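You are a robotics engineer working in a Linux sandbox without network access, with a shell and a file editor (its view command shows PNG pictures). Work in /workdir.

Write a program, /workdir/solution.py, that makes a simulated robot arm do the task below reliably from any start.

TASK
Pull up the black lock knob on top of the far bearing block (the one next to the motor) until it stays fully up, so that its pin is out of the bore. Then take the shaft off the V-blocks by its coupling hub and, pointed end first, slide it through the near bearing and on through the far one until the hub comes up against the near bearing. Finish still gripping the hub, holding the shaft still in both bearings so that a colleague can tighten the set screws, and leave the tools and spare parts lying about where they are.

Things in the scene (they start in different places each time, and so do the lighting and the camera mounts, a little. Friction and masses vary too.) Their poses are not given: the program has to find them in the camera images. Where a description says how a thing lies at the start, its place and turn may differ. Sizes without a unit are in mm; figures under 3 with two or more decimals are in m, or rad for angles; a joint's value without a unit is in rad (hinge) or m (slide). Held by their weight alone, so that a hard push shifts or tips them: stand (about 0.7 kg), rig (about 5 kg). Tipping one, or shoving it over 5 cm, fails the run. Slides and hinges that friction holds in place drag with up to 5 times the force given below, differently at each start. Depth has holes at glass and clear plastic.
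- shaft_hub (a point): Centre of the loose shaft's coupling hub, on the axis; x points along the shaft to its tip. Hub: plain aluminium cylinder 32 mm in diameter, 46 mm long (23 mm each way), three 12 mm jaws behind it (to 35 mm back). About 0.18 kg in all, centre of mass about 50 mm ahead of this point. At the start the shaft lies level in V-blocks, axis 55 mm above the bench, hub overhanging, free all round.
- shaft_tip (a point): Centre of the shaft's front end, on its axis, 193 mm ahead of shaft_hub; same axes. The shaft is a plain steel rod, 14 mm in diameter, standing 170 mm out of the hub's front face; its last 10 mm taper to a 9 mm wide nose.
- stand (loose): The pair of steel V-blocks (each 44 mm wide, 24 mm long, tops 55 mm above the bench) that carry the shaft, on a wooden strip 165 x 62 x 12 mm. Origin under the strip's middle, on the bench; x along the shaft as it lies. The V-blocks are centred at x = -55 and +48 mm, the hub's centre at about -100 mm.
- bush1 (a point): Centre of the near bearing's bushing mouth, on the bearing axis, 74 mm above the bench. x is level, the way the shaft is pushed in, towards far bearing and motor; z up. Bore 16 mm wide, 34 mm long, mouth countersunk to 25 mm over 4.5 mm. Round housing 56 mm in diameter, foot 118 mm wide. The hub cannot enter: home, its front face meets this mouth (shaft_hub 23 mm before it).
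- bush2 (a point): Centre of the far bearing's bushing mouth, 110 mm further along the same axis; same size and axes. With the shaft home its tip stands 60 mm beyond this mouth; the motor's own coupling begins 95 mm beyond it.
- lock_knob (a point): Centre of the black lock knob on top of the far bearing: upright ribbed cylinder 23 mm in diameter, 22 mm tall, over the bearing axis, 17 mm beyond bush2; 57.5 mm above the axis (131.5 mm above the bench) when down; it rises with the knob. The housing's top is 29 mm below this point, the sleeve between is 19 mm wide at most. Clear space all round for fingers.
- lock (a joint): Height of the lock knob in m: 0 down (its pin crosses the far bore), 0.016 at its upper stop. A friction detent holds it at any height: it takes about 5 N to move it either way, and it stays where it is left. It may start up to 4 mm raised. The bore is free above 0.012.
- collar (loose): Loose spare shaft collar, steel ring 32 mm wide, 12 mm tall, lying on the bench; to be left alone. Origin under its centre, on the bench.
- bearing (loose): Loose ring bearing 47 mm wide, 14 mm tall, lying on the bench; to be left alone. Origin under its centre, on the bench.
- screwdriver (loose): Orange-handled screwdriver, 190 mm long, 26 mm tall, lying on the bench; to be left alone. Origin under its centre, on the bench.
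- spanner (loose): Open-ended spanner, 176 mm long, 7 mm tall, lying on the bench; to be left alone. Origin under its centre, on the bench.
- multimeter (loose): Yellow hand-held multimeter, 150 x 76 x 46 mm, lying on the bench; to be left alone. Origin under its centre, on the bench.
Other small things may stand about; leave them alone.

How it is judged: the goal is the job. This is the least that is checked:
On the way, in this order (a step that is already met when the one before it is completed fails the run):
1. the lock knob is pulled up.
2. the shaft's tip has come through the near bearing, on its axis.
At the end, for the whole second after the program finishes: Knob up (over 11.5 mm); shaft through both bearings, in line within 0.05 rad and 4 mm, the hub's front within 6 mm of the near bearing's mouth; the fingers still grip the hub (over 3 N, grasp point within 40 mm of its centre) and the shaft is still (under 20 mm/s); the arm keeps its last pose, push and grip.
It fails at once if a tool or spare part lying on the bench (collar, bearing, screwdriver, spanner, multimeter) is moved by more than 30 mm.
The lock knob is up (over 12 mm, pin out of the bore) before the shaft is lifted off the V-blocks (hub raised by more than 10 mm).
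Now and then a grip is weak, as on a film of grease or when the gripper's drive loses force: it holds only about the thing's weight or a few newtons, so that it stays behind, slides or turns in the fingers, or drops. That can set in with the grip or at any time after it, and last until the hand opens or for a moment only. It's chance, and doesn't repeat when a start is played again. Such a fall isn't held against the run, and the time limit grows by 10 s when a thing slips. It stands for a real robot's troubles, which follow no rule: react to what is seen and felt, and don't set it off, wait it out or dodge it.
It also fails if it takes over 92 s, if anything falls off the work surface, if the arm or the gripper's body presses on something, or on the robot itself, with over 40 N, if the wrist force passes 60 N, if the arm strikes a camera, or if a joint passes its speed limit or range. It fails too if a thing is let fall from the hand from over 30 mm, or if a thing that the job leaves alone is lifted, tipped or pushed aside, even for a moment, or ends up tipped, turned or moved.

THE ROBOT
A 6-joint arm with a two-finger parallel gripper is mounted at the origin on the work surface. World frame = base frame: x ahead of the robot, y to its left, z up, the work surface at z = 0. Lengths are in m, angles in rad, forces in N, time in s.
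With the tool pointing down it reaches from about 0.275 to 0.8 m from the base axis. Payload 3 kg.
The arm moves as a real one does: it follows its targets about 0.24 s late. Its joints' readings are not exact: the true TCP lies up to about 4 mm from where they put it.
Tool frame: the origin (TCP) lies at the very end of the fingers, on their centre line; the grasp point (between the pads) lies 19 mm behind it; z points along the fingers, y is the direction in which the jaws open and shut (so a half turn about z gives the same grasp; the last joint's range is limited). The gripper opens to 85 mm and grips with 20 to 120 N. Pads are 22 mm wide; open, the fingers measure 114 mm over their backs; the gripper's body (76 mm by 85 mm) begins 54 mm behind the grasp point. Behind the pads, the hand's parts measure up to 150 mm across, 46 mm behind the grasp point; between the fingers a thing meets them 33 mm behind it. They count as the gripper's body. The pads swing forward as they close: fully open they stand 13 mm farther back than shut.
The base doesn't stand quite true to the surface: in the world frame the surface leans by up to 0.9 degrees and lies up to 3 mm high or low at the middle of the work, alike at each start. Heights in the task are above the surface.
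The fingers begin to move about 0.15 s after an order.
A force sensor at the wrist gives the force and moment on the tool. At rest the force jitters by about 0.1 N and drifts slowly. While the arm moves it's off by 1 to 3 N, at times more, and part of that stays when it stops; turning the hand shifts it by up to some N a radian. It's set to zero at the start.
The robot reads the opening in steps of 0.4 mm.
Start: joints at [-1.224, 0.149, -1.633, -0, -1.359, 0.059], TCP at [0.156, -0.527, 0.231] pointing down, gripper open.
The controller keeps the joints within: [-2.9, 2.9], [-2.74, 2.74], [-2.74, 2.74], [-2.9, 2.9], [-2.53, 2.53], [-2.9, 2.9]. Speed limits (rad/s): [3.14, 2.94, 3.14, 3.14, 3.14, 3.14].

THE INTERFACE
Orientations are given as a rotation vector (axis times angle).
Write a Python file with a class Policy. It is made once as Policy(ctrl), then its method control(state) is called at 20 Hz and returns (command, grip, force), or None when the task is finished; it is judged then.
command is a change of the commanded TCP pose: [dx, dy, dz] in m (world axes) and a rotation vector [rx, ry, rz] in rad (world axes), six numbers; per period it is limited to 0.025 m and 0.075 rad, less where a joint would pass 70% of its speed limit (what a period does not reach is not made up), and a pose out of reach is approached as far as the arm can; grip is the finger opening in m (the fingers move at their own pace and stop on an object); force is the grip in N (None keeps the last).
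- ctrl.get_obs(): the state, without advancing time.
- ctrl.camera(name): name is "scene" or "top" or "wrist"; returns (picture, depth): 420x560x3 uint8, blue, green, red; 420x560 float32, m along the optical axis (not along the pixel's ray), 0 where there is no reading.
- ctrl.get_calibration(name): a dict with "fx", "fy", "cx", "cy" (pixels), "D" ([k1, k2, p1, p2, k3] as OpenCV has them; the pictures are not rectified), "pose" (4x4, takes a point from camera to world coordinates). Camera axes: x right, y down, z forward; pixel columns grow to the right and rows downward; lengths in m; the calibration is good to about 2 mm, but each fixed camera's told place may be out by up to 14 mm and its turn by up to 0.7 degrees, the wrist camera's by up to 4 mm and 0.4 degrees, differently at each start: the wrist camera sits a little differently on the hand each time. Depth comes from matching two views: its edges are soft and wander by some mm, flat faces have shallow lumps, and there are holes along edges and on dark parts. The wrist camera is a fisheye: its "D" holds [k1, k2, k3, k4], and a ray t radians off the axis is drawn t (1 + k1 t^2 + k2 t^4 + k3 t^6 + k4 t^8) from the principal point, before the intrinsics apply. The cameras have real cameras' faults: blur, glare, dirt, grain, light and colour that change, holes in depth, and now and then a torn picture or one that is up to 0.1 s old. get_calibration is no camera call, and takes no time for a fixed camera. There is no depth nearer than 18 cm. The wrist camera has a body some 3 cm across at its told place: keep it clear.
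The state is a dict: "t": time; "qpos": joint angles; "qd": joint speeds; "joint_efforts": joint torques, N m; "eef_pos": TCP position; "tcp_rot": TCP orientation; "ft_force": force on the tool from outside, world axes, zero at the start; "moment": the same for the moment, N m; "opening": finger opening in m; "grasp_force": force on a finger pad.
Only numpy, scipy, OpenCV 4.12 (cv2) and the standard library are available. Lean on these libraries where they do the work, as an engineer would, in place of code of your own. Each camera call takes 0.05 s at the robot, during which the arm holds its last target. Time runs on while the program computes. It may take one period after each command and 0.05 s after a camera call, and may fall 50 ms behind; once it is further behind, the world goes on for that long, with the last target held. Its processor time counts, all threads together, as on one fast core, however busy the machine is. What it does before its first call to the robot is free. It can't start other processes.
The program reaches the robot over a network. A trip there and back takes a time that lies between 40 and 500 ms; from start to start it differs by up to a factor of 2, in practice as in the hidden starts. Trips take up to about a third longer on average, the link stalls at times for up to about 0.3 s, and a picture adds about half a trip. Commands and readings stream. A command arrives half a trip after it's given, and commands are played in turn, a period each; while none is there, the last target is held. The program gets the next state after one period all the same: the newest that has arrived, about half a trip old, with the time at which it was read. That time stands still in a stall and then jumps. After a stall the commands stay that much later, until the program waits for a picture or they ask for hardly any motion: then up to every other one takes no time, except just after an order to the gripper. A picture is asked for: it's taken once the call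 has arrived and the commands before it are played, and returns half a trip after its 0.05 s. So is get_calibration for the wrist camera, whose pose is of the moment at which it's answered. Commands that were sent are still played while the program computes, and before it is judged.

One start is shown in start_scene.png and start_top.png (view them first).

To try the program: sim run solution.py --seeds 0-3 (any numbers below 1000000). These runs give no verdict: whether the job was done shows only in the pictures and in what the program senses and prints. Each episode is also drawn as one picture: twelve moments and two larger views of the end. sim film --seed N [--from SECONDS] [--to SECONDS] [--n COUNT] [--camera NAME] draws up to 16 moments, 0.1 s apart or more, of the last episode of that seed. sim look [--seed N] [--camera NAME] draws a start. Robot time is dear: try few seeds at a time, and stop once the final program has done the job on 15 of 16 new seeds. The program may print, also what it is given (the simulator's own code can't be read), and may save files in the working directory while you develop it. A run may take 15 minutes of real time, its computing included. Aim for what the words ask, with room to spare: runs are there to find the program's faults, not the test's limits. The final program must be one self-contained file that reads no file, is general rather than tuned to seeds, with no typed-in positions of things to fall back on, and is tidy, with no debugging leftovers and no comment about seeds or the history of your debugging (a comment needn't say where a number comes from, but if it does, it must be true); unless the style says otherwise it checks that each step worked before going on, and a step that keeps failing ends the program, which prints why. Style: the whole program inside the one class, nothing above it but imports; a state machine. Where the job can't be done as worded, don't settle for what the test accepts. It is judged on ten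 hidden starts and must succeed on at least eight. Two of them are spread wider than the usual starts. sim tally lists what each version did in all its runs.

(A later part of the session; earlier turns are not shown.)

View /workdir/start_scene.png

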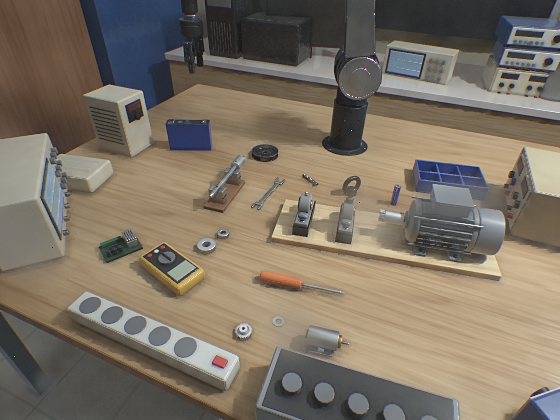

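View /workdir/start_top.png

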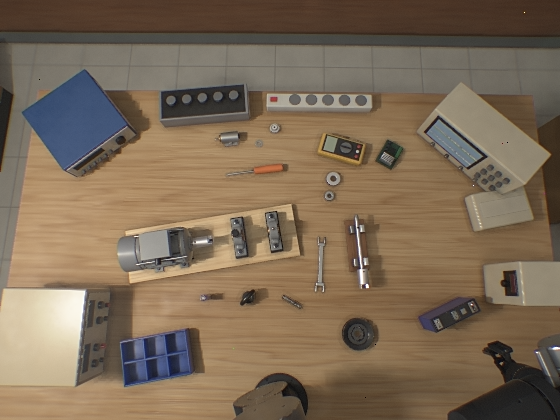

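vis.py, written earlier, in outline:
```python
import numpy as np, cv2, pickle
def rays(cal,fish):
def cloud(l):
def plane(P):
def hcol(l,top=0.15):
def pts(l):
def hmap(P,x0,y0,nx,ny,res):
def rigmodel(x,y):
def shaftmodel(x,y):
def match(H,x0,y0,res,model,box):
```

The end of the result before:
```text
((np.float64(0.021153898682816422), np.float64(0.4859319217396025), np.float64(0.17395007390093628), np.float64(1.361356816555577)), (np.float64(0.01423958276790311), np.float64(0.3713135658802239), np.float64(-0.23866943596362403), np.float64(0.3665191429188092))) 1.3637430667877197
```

```bash
cd /workdir; sim run probe.py --seeds 0-1; ls data; python3 -c "
from vis import *
L=pickle.load(open('data/q1.pkl','rb'))[0]
o=[np.hstack([l['im'],hcol(l)]) for l in L[1:]]
cv2.imwrite('m.png',np.hstack([np.vstack(o[:3]),np.vstack(o[3:])]))
"
```

View /workdir/m.png

```text
seed 0: ran (17.76 s, 1.0 s of it while the program computed)
  peaks (forces smoothed over 0.04 s; joint_speed as a share of its limit): {'wrist_N': 1.02, 'joint_speed': 0.2}
  printed:
    top 0.0 0.1417
    (np.float64(0.021153898682816422), np.float64(0.4859319217396025), np.float64(0.17395007390093628), np.float64(1.361356816555577)) (np.float64(0.01423958276790311), np.float64(0.3713135658802239), np.float64(-0.23866943596362403), np.float64(0.3665191429188092)) 1.718532922
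    err 3.85 [-0.0005 -0.0007  0.0005] [-0.0001 -0.0004 -0.0018] [-0.47 -0.09 -1.94  0.   -1.29 -0.83] [-1.78 -1.27 -0.06]
    wrist 3.85 4.1583
    err 5.5417 [ 0.0002 -0.0001  0.001 ] [ 0.0008 -0.0015 -0.0003] [-0.47 -0.03 -2.01  0.   -1.16 -0.83] [-1.59 -1.33 -0.24]
    wrist 5.5417 5.85
    err 7.25 [ 0.0001  0.     -0.0001] [ 0.0012 -0.0009 -0.0001] [-0.47 -0.09 -1.92  0.   -1.31 -0.83] [-1.72 -0.97 -0.49]
    err 9.9417 [-0.0002 -0.0012  0.0006] [ 0.0002 -0.0002 -0.0015] [ 0.36  0.03 -1.8   0.   -1.31 -1.  ] [-1.15 -2.33  0.03]
    wrist 9.9417 10.275
    err 11.975 [ 0.0001 -0.0007  0.0006] [ 0.0005 -0.0008  0.    ] [ 0.49  0.16 -1.66  0.   -1.32 -0.87] [-0.83 -2.66 -0.34]
    wrist 11.975 12.2583
    err 13.9833 [0.0002 0.0004 0.0007] [ 0.0015 -0.0002  0.0001] [ 0.32  0.04 -1.87  0.   -1.23 -1.04] [-1.42 -2.03  0.32]
    wrist 13.9833 14.2917
    err 15.9917 [0.0001 0.0003 0.0007] [ 0.0015 -0.0003 -0.0001] [ 0.19  0.   -1.98  0.   -1.16 -1.17] [-1.43 -1.95  0.01]
    wrist 15.9917 16.3083
seed 1: ran (18.43 s, 0.94 s of it while the program computed)
  peaks (forces smoothed over 0.04 s; joint_speed as a share of its limit): {'wrist_N': 0.98, 'joint_speed': 0.21}
  printed:
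    top 0.0 0.1833
    (np.float64(0.020175029729332803), np.float64(0.6071186527804312), np.float64(0.08866207401965637), np.float64(1.7278759594743862)) (np.float64(0.013746360973233422), np.float64(0.32698493275238893), np.float64(-0.24651475720321844), np.float64(0.15707963267948966)) 1.7533033809999998
    err 3.8167 [-0.0004 -0.0009  0.0006] [-0.0003 -0.0006 -0.0022] [-0.54 -0.17 -2.01  0.   -1.3  -0.69] [ 0.62  1.5  -0.47]
    wrist 3.8167 4.275
    err 5.6833 [ 0.0003 -0.0001  0.0011] [ 0.0006 -0.0017 -0.0002] [-0.54 -0.11 -2.08  0.   -1.17 -0.69] [0.13 1.31 0.04]
    wrist 5.6833 6.0833
    err 7.45 [ 0.0001  0.     -0.0004] [ 0.0011 -0.001   0.    ] [-0.54 -0.18 -2.    0.   -1.32 -0.69] [0.3  1.27 0.07]
    err 10.1667 [-0.0004 -0.0007  0.0009] [ 0.0015 -0.0003 -0.0026] [ 0.15  0.33 -1.46  0.   -1.35 -1.58] [-0.79  1.61  0.57]
    wrist 10.1667 10.55
    err 12.25 [ 0.     -0.0011  0.0007] [ 0.0003 -0.0005  0.    ] [ 0.29  0.33 -1.46  0.   -1.35 -1.43] [-0.72  1.77  0.06]
    wrist 12.25 12.6917
    err 14.3833 [-0.      0.0006  0.0008] [0.0016 0.0001 0.0002] [ 0.12  0.36 -1.5   0.   -1.28 -1.61] [-1.22  1.59  0.03]
    wrist 14.3833 14.825
    err 16.5167 [-0.0004  0.0004  0.0004] [ 0.0015  0.0009 -0.0001] [ 0.    0.41 -1.5   0.   -1.23 -1.72] [-1.18  1.62 -0.07]
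    wrist 16.5167 16.95
seed 0 drawn, picture: /workdir/pics/film_3_0.png
seed 1 drawn, picture: /workdir/pics/film_3_1.png
2 run
p0.pkl
q1.pkl
q2.pkl
wrist [ 0.0078896  -0.00610351 -0.00438894] -0.0004441377072311476 0.000985951609955293 0.8970296062274045
wrist [ 0.0079844  -0.00600943 -0.0044514 ] -0.00045920144255610484 0.0008626581727019341 0.9044819497514126
wrist [ 0.00563971 -0.00760741 -0.00402722] -0.001207361767617756 0.001026670433308947 0.7804184253991558
wrist [ 0.00545038 -0.0070737  -0.00403288] -0.0013076939361303485 0.0010237243699094056 0.7703114998933219
wrist [ 0.00549847 -0.00770972 -0.00395873] -0.0012094942440737918 0.0009277152528179528 0.792031124717545
wrist [ 0.00546318 -0.00828081 -0.00388884] -0.0011572550645396877 0.000866085800501037 0.788589904046725
```

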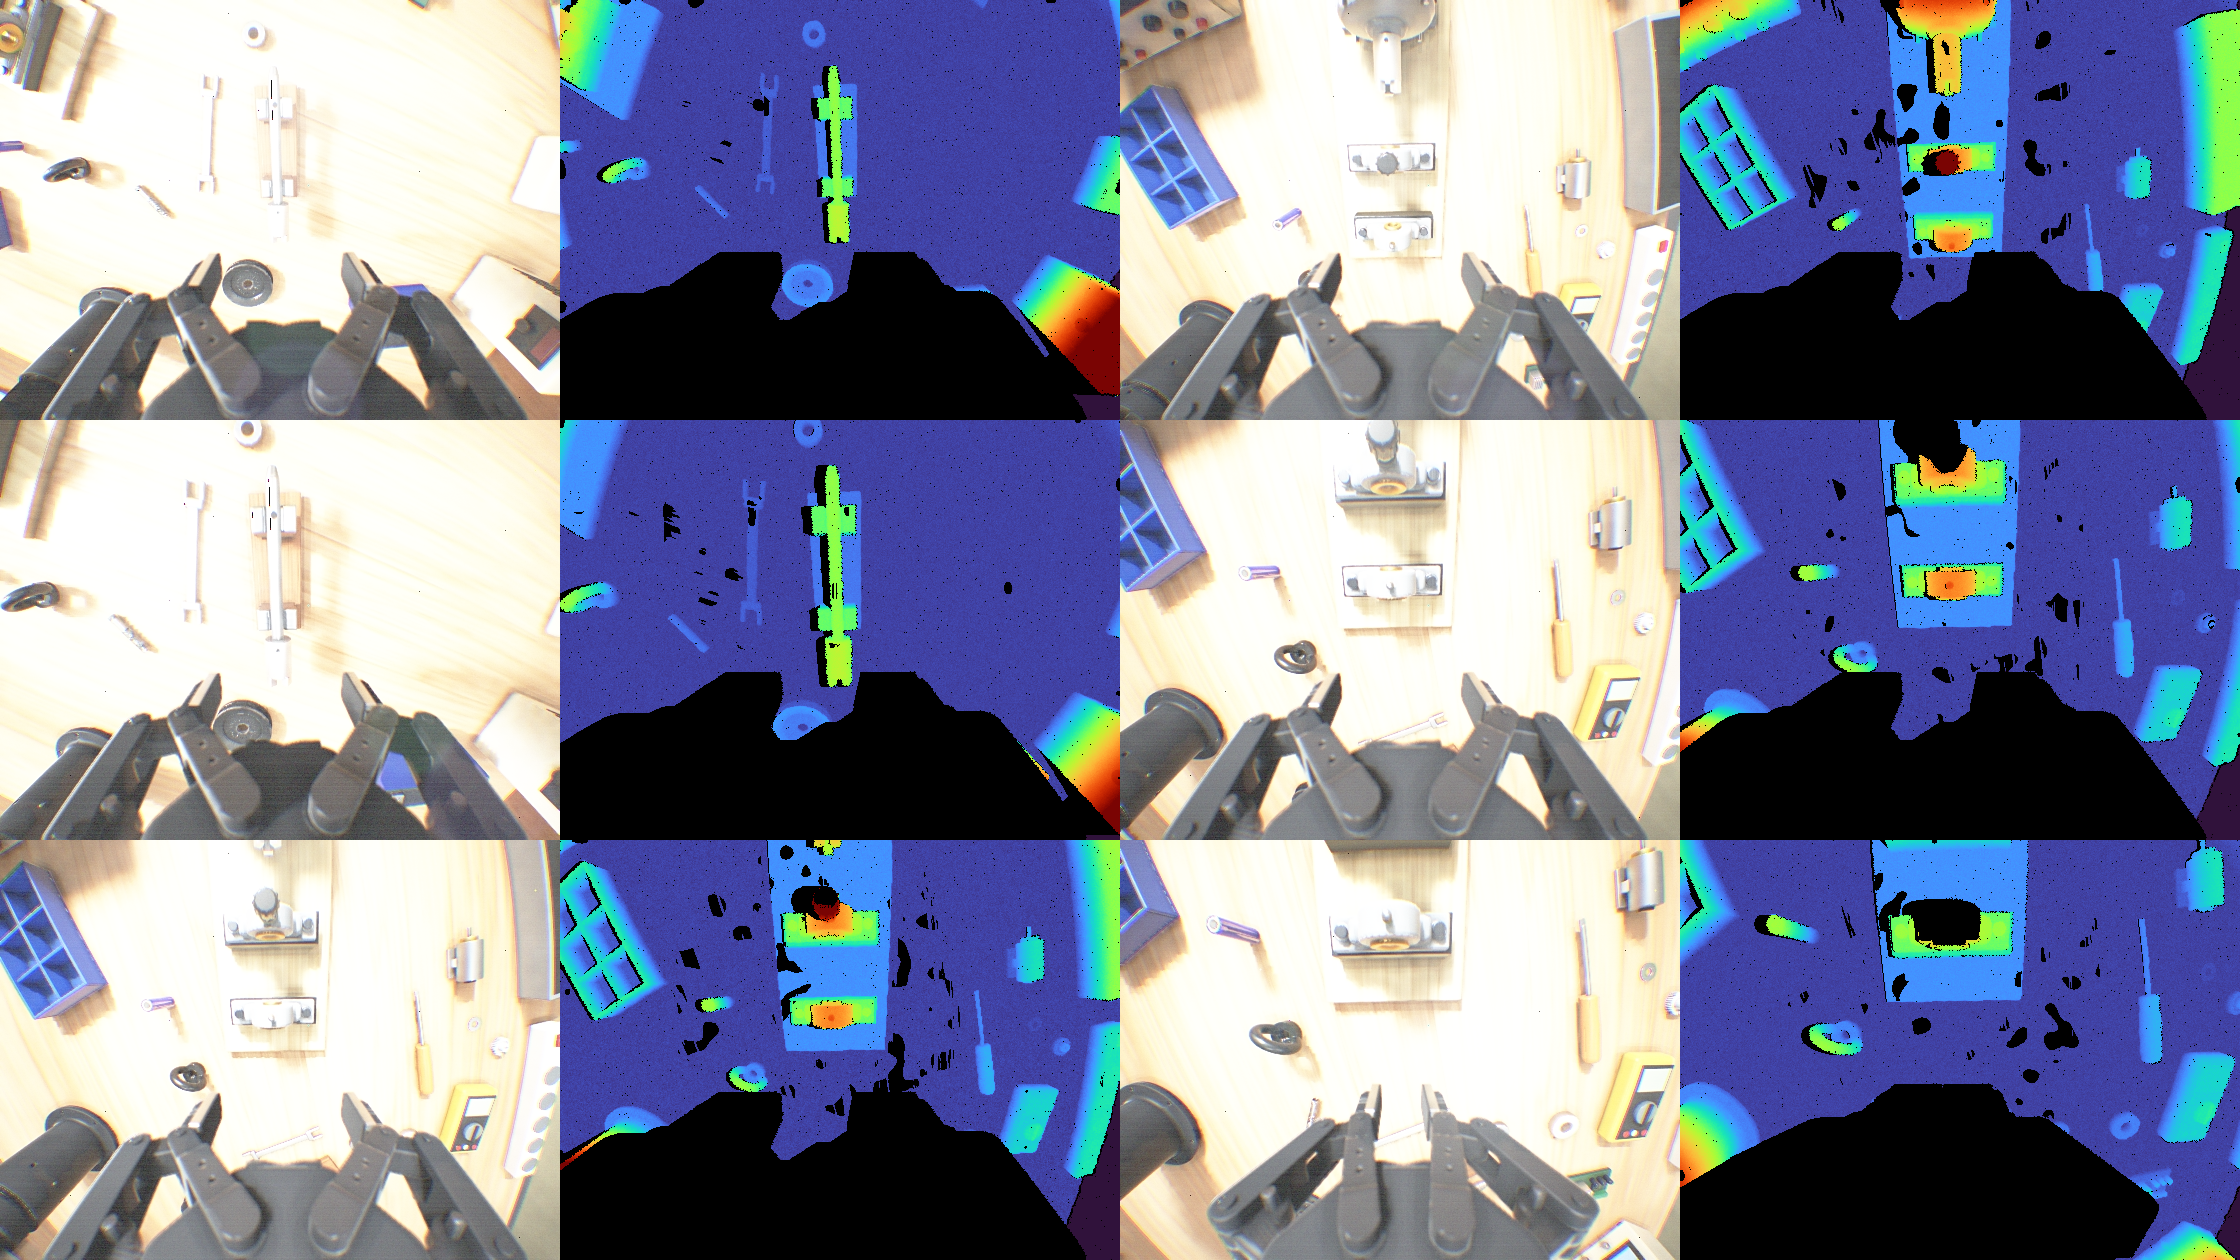

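```bash
cd /workdir; cat >> vis.py <<'E'
def local(P,f):
    c,s=np.cos(f[2]),np.sin(f[2]); d=P[:,:2]-f[:2]; return np.c_[d[:,0]*c+d[:,1]*s,-d[:,0]*s+d[:,1]*c,P[:,2]]
def scat(sets,i,j,xr,yr,k=4000,color=None):
    W=int((xr[1]-xr[0])*k);H=int((yr[1]-yr[0])*k); im=np.full((H,W,3),255,np.uint8)
    for v in range(int(np.ceil(xr[0]*100)),int(xr[1]*100)+1):
        u=int((v/100-xr[0])*k); cv2.line(im,(u,0),(u,H),(215,)*3); cv2.putText(im,str(v),(u,10),0,.35,(0,0,0))
    for v in range(int(np.ceil(yr[0]*100)),int(yr[1]*100)+1):
        u=int((yr[1]-v/100)*k); cv2.line(im,(0,u),(W,u),(215,)*3); cv2.putText(im,str(v),(0,u),0,.35,(0,0,0))
    for n,P in enumerate(sets):
        col=cv2.applyColorMap(np.clip(P[:,2]/color*255,0,255).astype(np.uint8),cv2.COLORMAP_TURBO)[:,0] if color else np.tile([(255,0,0),(0,0,255),(0,160,0),(0,0,0)][n%4],(len(P),1))
        for p,c in zip(P,col): cv2.circle(im,(int((p[i]-xr[0])*k),int((yr[1]-p[j])*k)),2 if color else 1,tuple(int(x) for x in c),-1)
    return im
def stack(ims):
    W=max(i.shape[1] for i in ims); return np.vstack([np.pad(i,((0,4),(0,W-i.shape[1]),(0,0))) for i in ims])
E
python3 -c "
from vis import *
L,rig,sh,tr=pickle.load(open('data/q2.pkl','rb'))
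S=[local(pts(l),np.array(rig[1:])) for l in L[3:6]]
S=[P[(abs(P[:,1])<.09)&(P[:,0]>-.07)&(P[:,0]<.33)] for P in S]
A=np.vstack(S);A=A[np.argsort(A[:,2])]
cv2.imwrite('m.png',stack([scat([A],0,1,(-.07,.33),(-.09,.09),color=.15),scat([P[abs(P[:,1])<.065] for P in S],0,2,(-.07,.33),(0,.16)),np.hstack([scat([P[(P[:,0]>a-.005)&(P[:,0]<a+.04)] for P in S],1,2,(-.1,.1),(0,.16)) for a in (0,.11)])]))
im=L[5]['im'][0:230,170:400]; im2=L[6]['im'][0:230,170:400]
cv2.imwrite('m2.png',cv2.resize(np.hstack([im,im2,L[2]['im'][40:270,170:400]]),None,fx=3,fy=3,interpolation=cv2.INTER_CUBIC))
"
```

View /workdir/m.png

View /workdir/m2.png

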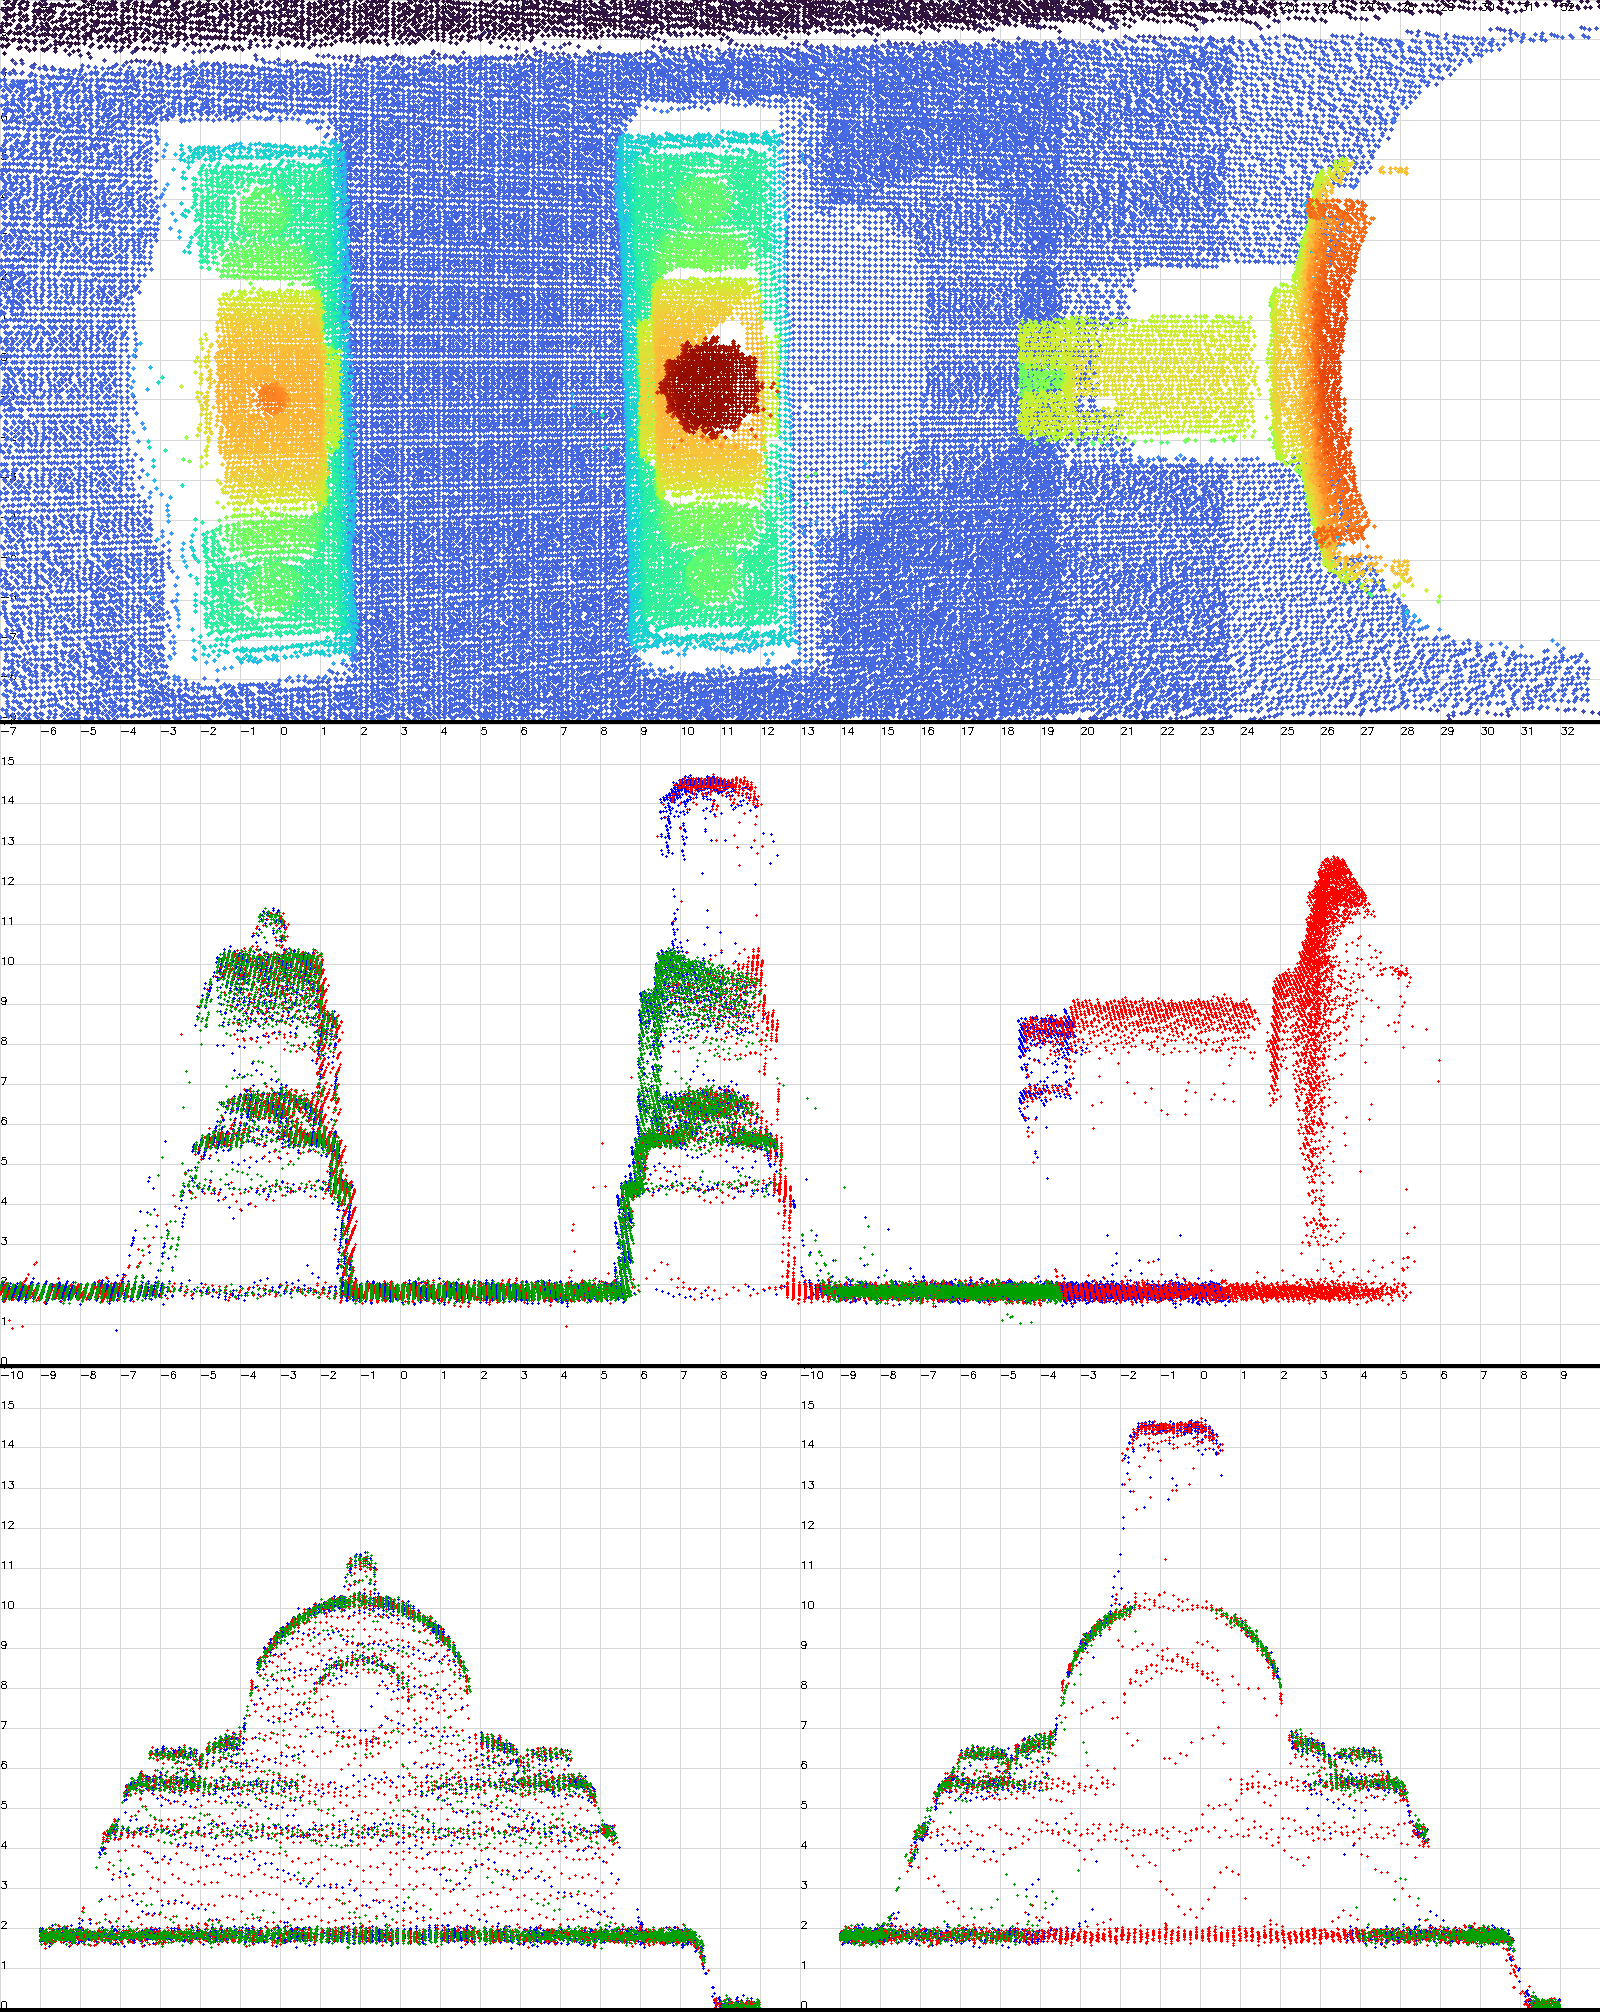

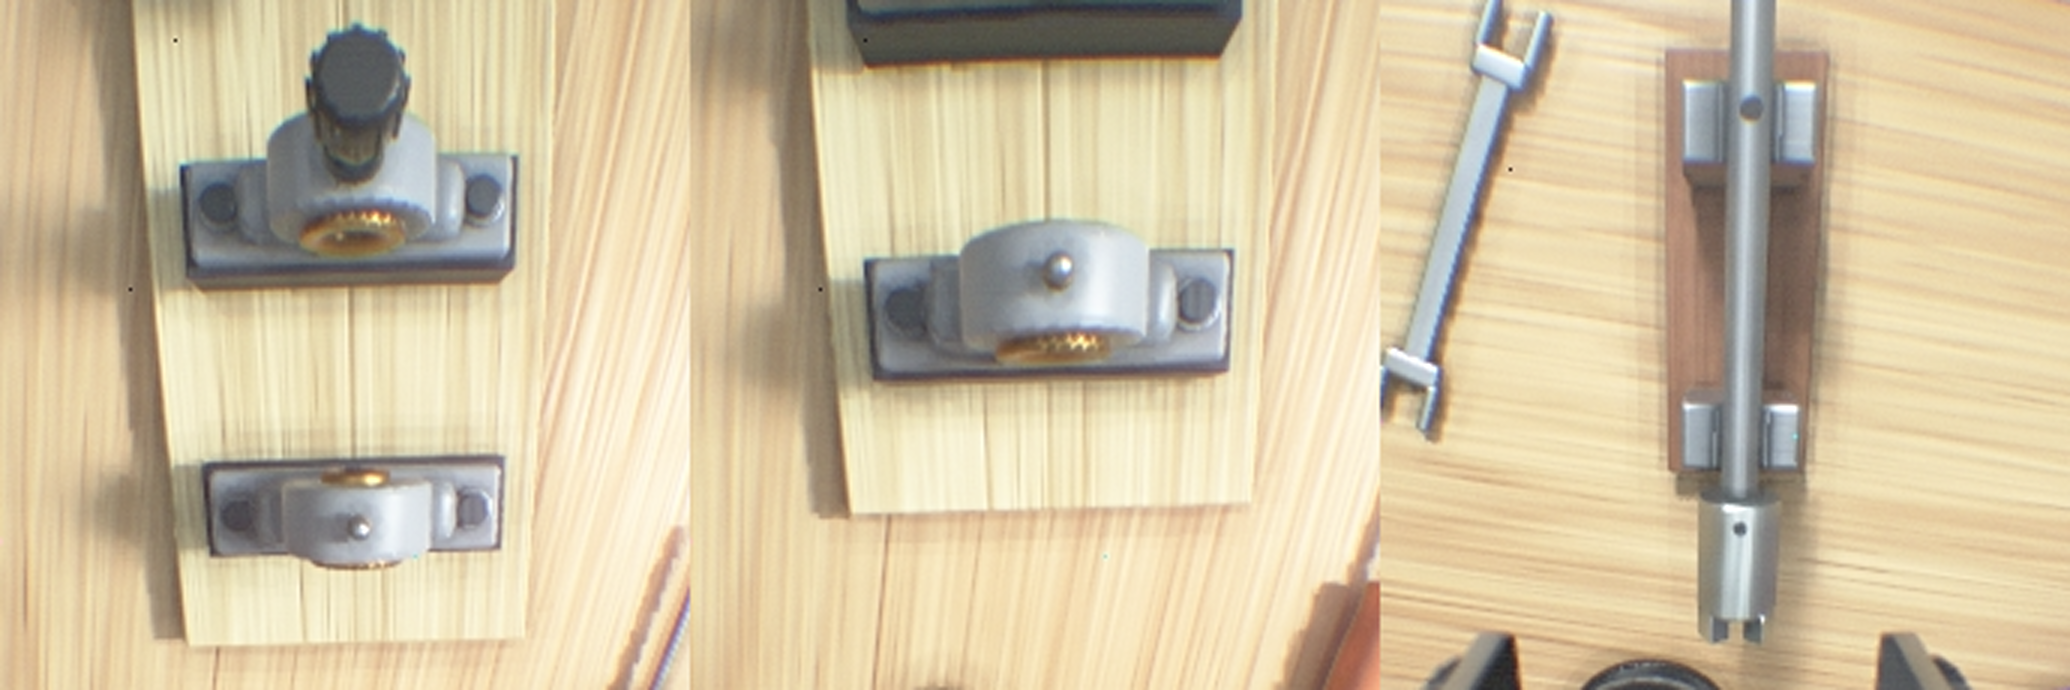

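```bash
cd /workdir; cat > fit.py <<'E'
from vis import *
from scipy.optimize import least_squares
import time
def box(*d):
    d=np.stack(d); return np.linalg.norm(np.maximum(d,0),axis=0)+np.minimum(d.max(0),0)
def rig_sdf(P):
    x,y,z=P.T; b=np.minimum(abs(x-.017),abs(x-.127)); r=np.hypot(y,z-.074); w=abs(y)
    return np.min([box(b-.020,w-.063,z-.044),box(b-.018,w-.059,z-.056),box(b-.011,w-.040,z-.066),box(np.hypot(b,w-.047)-.006,z-.064),box(b-.013,r-.028),box(b-.017,r-.013),box(abs(x-.24)-.023,r-.016)],axis=0)
def fitrig(P,f):
    for gate in (.025,.004):
        Q=local(P,f); m=(Q[:,2]>.03)&(Q[:,0]>-.04)&(Q[:,0]<.26)&(abs(Q[:,1])<.09)&(Q[:,2]<.105); S=P[m]; S=S[abs(rig_sdf(Q[m]))<gate]
        r=least_squares(lambda f:rig_sdf(local(S,f)),f,loss='soft_l1' if gate>.01 else 'cauchy',f_scale=.001,x_scale=[1,1,8]); f=r.x
    return f,len(S),np.median(abs(r.fun))
if __name__=='__main__':
  for k in (1,2):
    L,rig,sh,tr=pickle.load(open(f'data/q{k}.pkl','rb'))
    from scipy.spatial.transform import Rotation as R
    for l in [L[0]]+L[3:]:
        t=time.time(); print(fitrig(pts(l),np.array(rig[1:])),time.time()-t)
        T=np.eye(4);T[:3,:3]=R.from_rotvec(l['o']['tcp_rot']).as_matrix();T[:3,3]=l['o']['eef_pos']; M=np.linalg.inv(T)@l['cal']['pose']; print('     ',M[:3,3].round(4),R.from_matrix(M[:3,:3]).as_rotvec().round(4))
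  S=[local(pts(l),np.array(sh[1:])) for l in L[1:3]]
  S=[P[(abs(P[:,1])<.05)&(P[:,0]>-.07)&(P[:,0]<.23)] for P in S]
  A=np.vstack(S);A=A[np.argsort(A[:,2])]
  F=np.array([s['ft_force'] for s,p in tr]);Mo=np.array([s['moment'] for s,p in tr]);print(np.c_[F,Mo][::10].round(3))
  cv2.imwrite('m.png',stack([scat([A],0,1,(-.07,.23),(-.05,.05),color=.08),scat(S,0,2,(-.07,.23),(0,.08)),np.hstack([scat([P[(P[:,0]>a-.02)&(P[:,0]<a+.02)] for P in S],1,2,(-.05,.05),(0,.08)) for a in (0,.05,.1)])]))
E
python3 fit.py
```

View /workdir/m.png

```text
(array([0.48471095, 0.16896823, 1.3717781 ]), 1188, np.float64(0.001318588194756476)) 0.11353206634521484
      [-0.4354 -0.3104 -0.9876] [0.2216 0.0423 0.3161]
(array([0.47458814, 0.1672832 , 1.38147468]), 5393, np.float64(0.0005852450342653769)) 0.13599014282226562
      [ 7.920e-02  1.000e-04 -1.418e-01] [-0.2455 -0.247   1.5574]
(array([0.47435875, 0.1668834 , 1.3813423 ]), 5281, np.float64(0.0005476242176957677)) 0.11667847633361816
      [ 7.920e-02  1.000e-04 -1.417e-01] [-0.2455 -0.2471  1.5575]
(array([0.47453284, 0.16685149, 1.38054398]), 7494, np.float64(0.0005694299569400096)) 0.13746356964111328
      [ 7.920e-02  1.000e-04 -1.417e-01] [-0.2455 -0.2471  1.5575]
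(array([0.47526767, 0.16662544, 1.38222266]), 3641, np.float64(0.0005902659739284791)) 0.1555802822113037
      [ 7.920e-02  1.000e-04 -1.417e-01] [-0.2455 -0.2471  1.5575]
(array([0.60942023, 0.08700358, 1.74432384]), 996, np.float64(0.0012663317770056984)) 0.09372878074645996
      [-0.4563 -0.2869 -1.0027] [0.2305 0.0337 0.3261]
(array([0.62076405, 0.07020921, 1.75470487]), 5407, np.float64(0.0005910390892143336)) 0.13127923011779785
      [ 7.920e-02  1.000e-04 -1.417e-01] [-0.2455 -0.2471  1.5575]
(array([0.62051217, 0.07076011, 1.75215749]), 5412, np.float64(0.0005536752222577643)) 0.14058971405029297
      [ 0.0792  0.     -0.1418] [-0.2455 -0.2471  1.5574]
(array([0.62042217, 0.07057959, 1.75225104]), 7617, np.float64(0.0005582081493565073)) 0.13152122497558594
      [ 7.920e-02  1.000e-04 -1.418e-01] [-0.2456 -0.247   1.5575]
(array([0.62771216, 0.03836322, 1.81837219]), 1544, np.float64(0.0012672908224851277)) 0.16443681716918945
      [ 7.920e-02  1.000e-04 -1.417e-01] [-0.2456 -0.2471  1.5575]
[[ 0.000e+00  0.000e+00  0.000e+00  1.400e-02  9.000e-03  5.000e-03]
 [-4.580e-01  7.390e-01 -4.140e-01 -2.000e-02  1.400e-02  3.000e-03]
 [-3.310e-01  4.990e-01 -4.080e-01  3.000e-03  2.100e-02  5.000e-03]
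 [ 1.327e+00  1.158e+00  1.479e+00  8.000e-03 -1.900e-02  1.400e-02]
 [ 5.080e-01  8.940e-01  5.350e-01  2.000e-02 -1.000e-02  1.100e-02]
 [ 5.660e-01  1.187e+00 -4.360e-01  1.500e-02 -0.000e+00  2.900e-02]
 [ 2.960e-01  1.575e+00 -8.900e-02  2.200e-02 -1.700e-02  2.100e-02]
 [-4.000e-02  9.450e-01 -5.000e-03  1.900e-02 -2.000e-03  2.400e-02]
 [ 3.660e-01  1.187e+00  1.050e-01 -5.000e-03  4.000e-03  2.100e-02]
 [ 9.890e-01  9.990e-01 -6.600e-02 -2.400e-02 -4.700e-02  2.200e-02]
 [-2.080e-01  1.668e+00  5.130e-01  1.700e-02 -5.000e-03  2.100e-02]
 [ 2.950e-01  1.272e+00  6.900e-02  2.300e-02 -4.000e-03  1.500e-02]
 [ 3.580e-01  1.261e+00  2.820e-01 -7.000e-03  2.500e-02  3.400e-02]
 [ 5.300e-01  1.580e+00 -1.207e+00  1.000e-02  1.100e-02  2.100e-02]
 [-1.072e+00  1.056e+00 -3.510e-01  1.200e-02 -1.000e-02  2.300e-02]
 [-9.590e-01  2.438e+00 -3.280e-01  2.600e-02 -2.300e-02  3.100e-02]
 [-1.021e+00  1.449e+00 -1.740e-01  2.000e-02  1.700e-02  3.700e-02]
 [-7.860e-01  1.563e+00  1.420e-01  5.000e-03  1.700e-02  2.400e-02]
 [-1.009e+00  2.408e+00  9.900e-02  1.300e-02  1.400e-02  2.300e-02]
 [-1.157e+00  1.521e+00  6.680e-01  3.200e-02 -4.000e-03  2.000e-02]
 [-9.870e-01  1.804e+00  4.470e-01  2.100e-02 -1.800e-02  1.800e-02]
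 [-1.260e-01  2.838e+00  7.320e-01  4.500e-02 -4.000e-03  2.000e-02]
 [-3.920e-01  1.332e+00 -1.890e-01 -1.500e-02  1.000e-03  2.100e-02]
 [-9.470e-01  1.876e+00  1.160e-01  9.000e-03 -1.000e-02  2.000e-02]
 [-1.218e+00  2.140e+00 -1.080e-01  1.900e-02 -1.100e-02  2.800e-02]
 [-1.372e+00  1.556e+00 -4.810e-01 -1.500e-02 -1.400e-02  1.400e-02]
 [-1.230e+00  1.484e+00 -2.600e-01  1.600e-02  1.900e-02  2.100e-02]]
```

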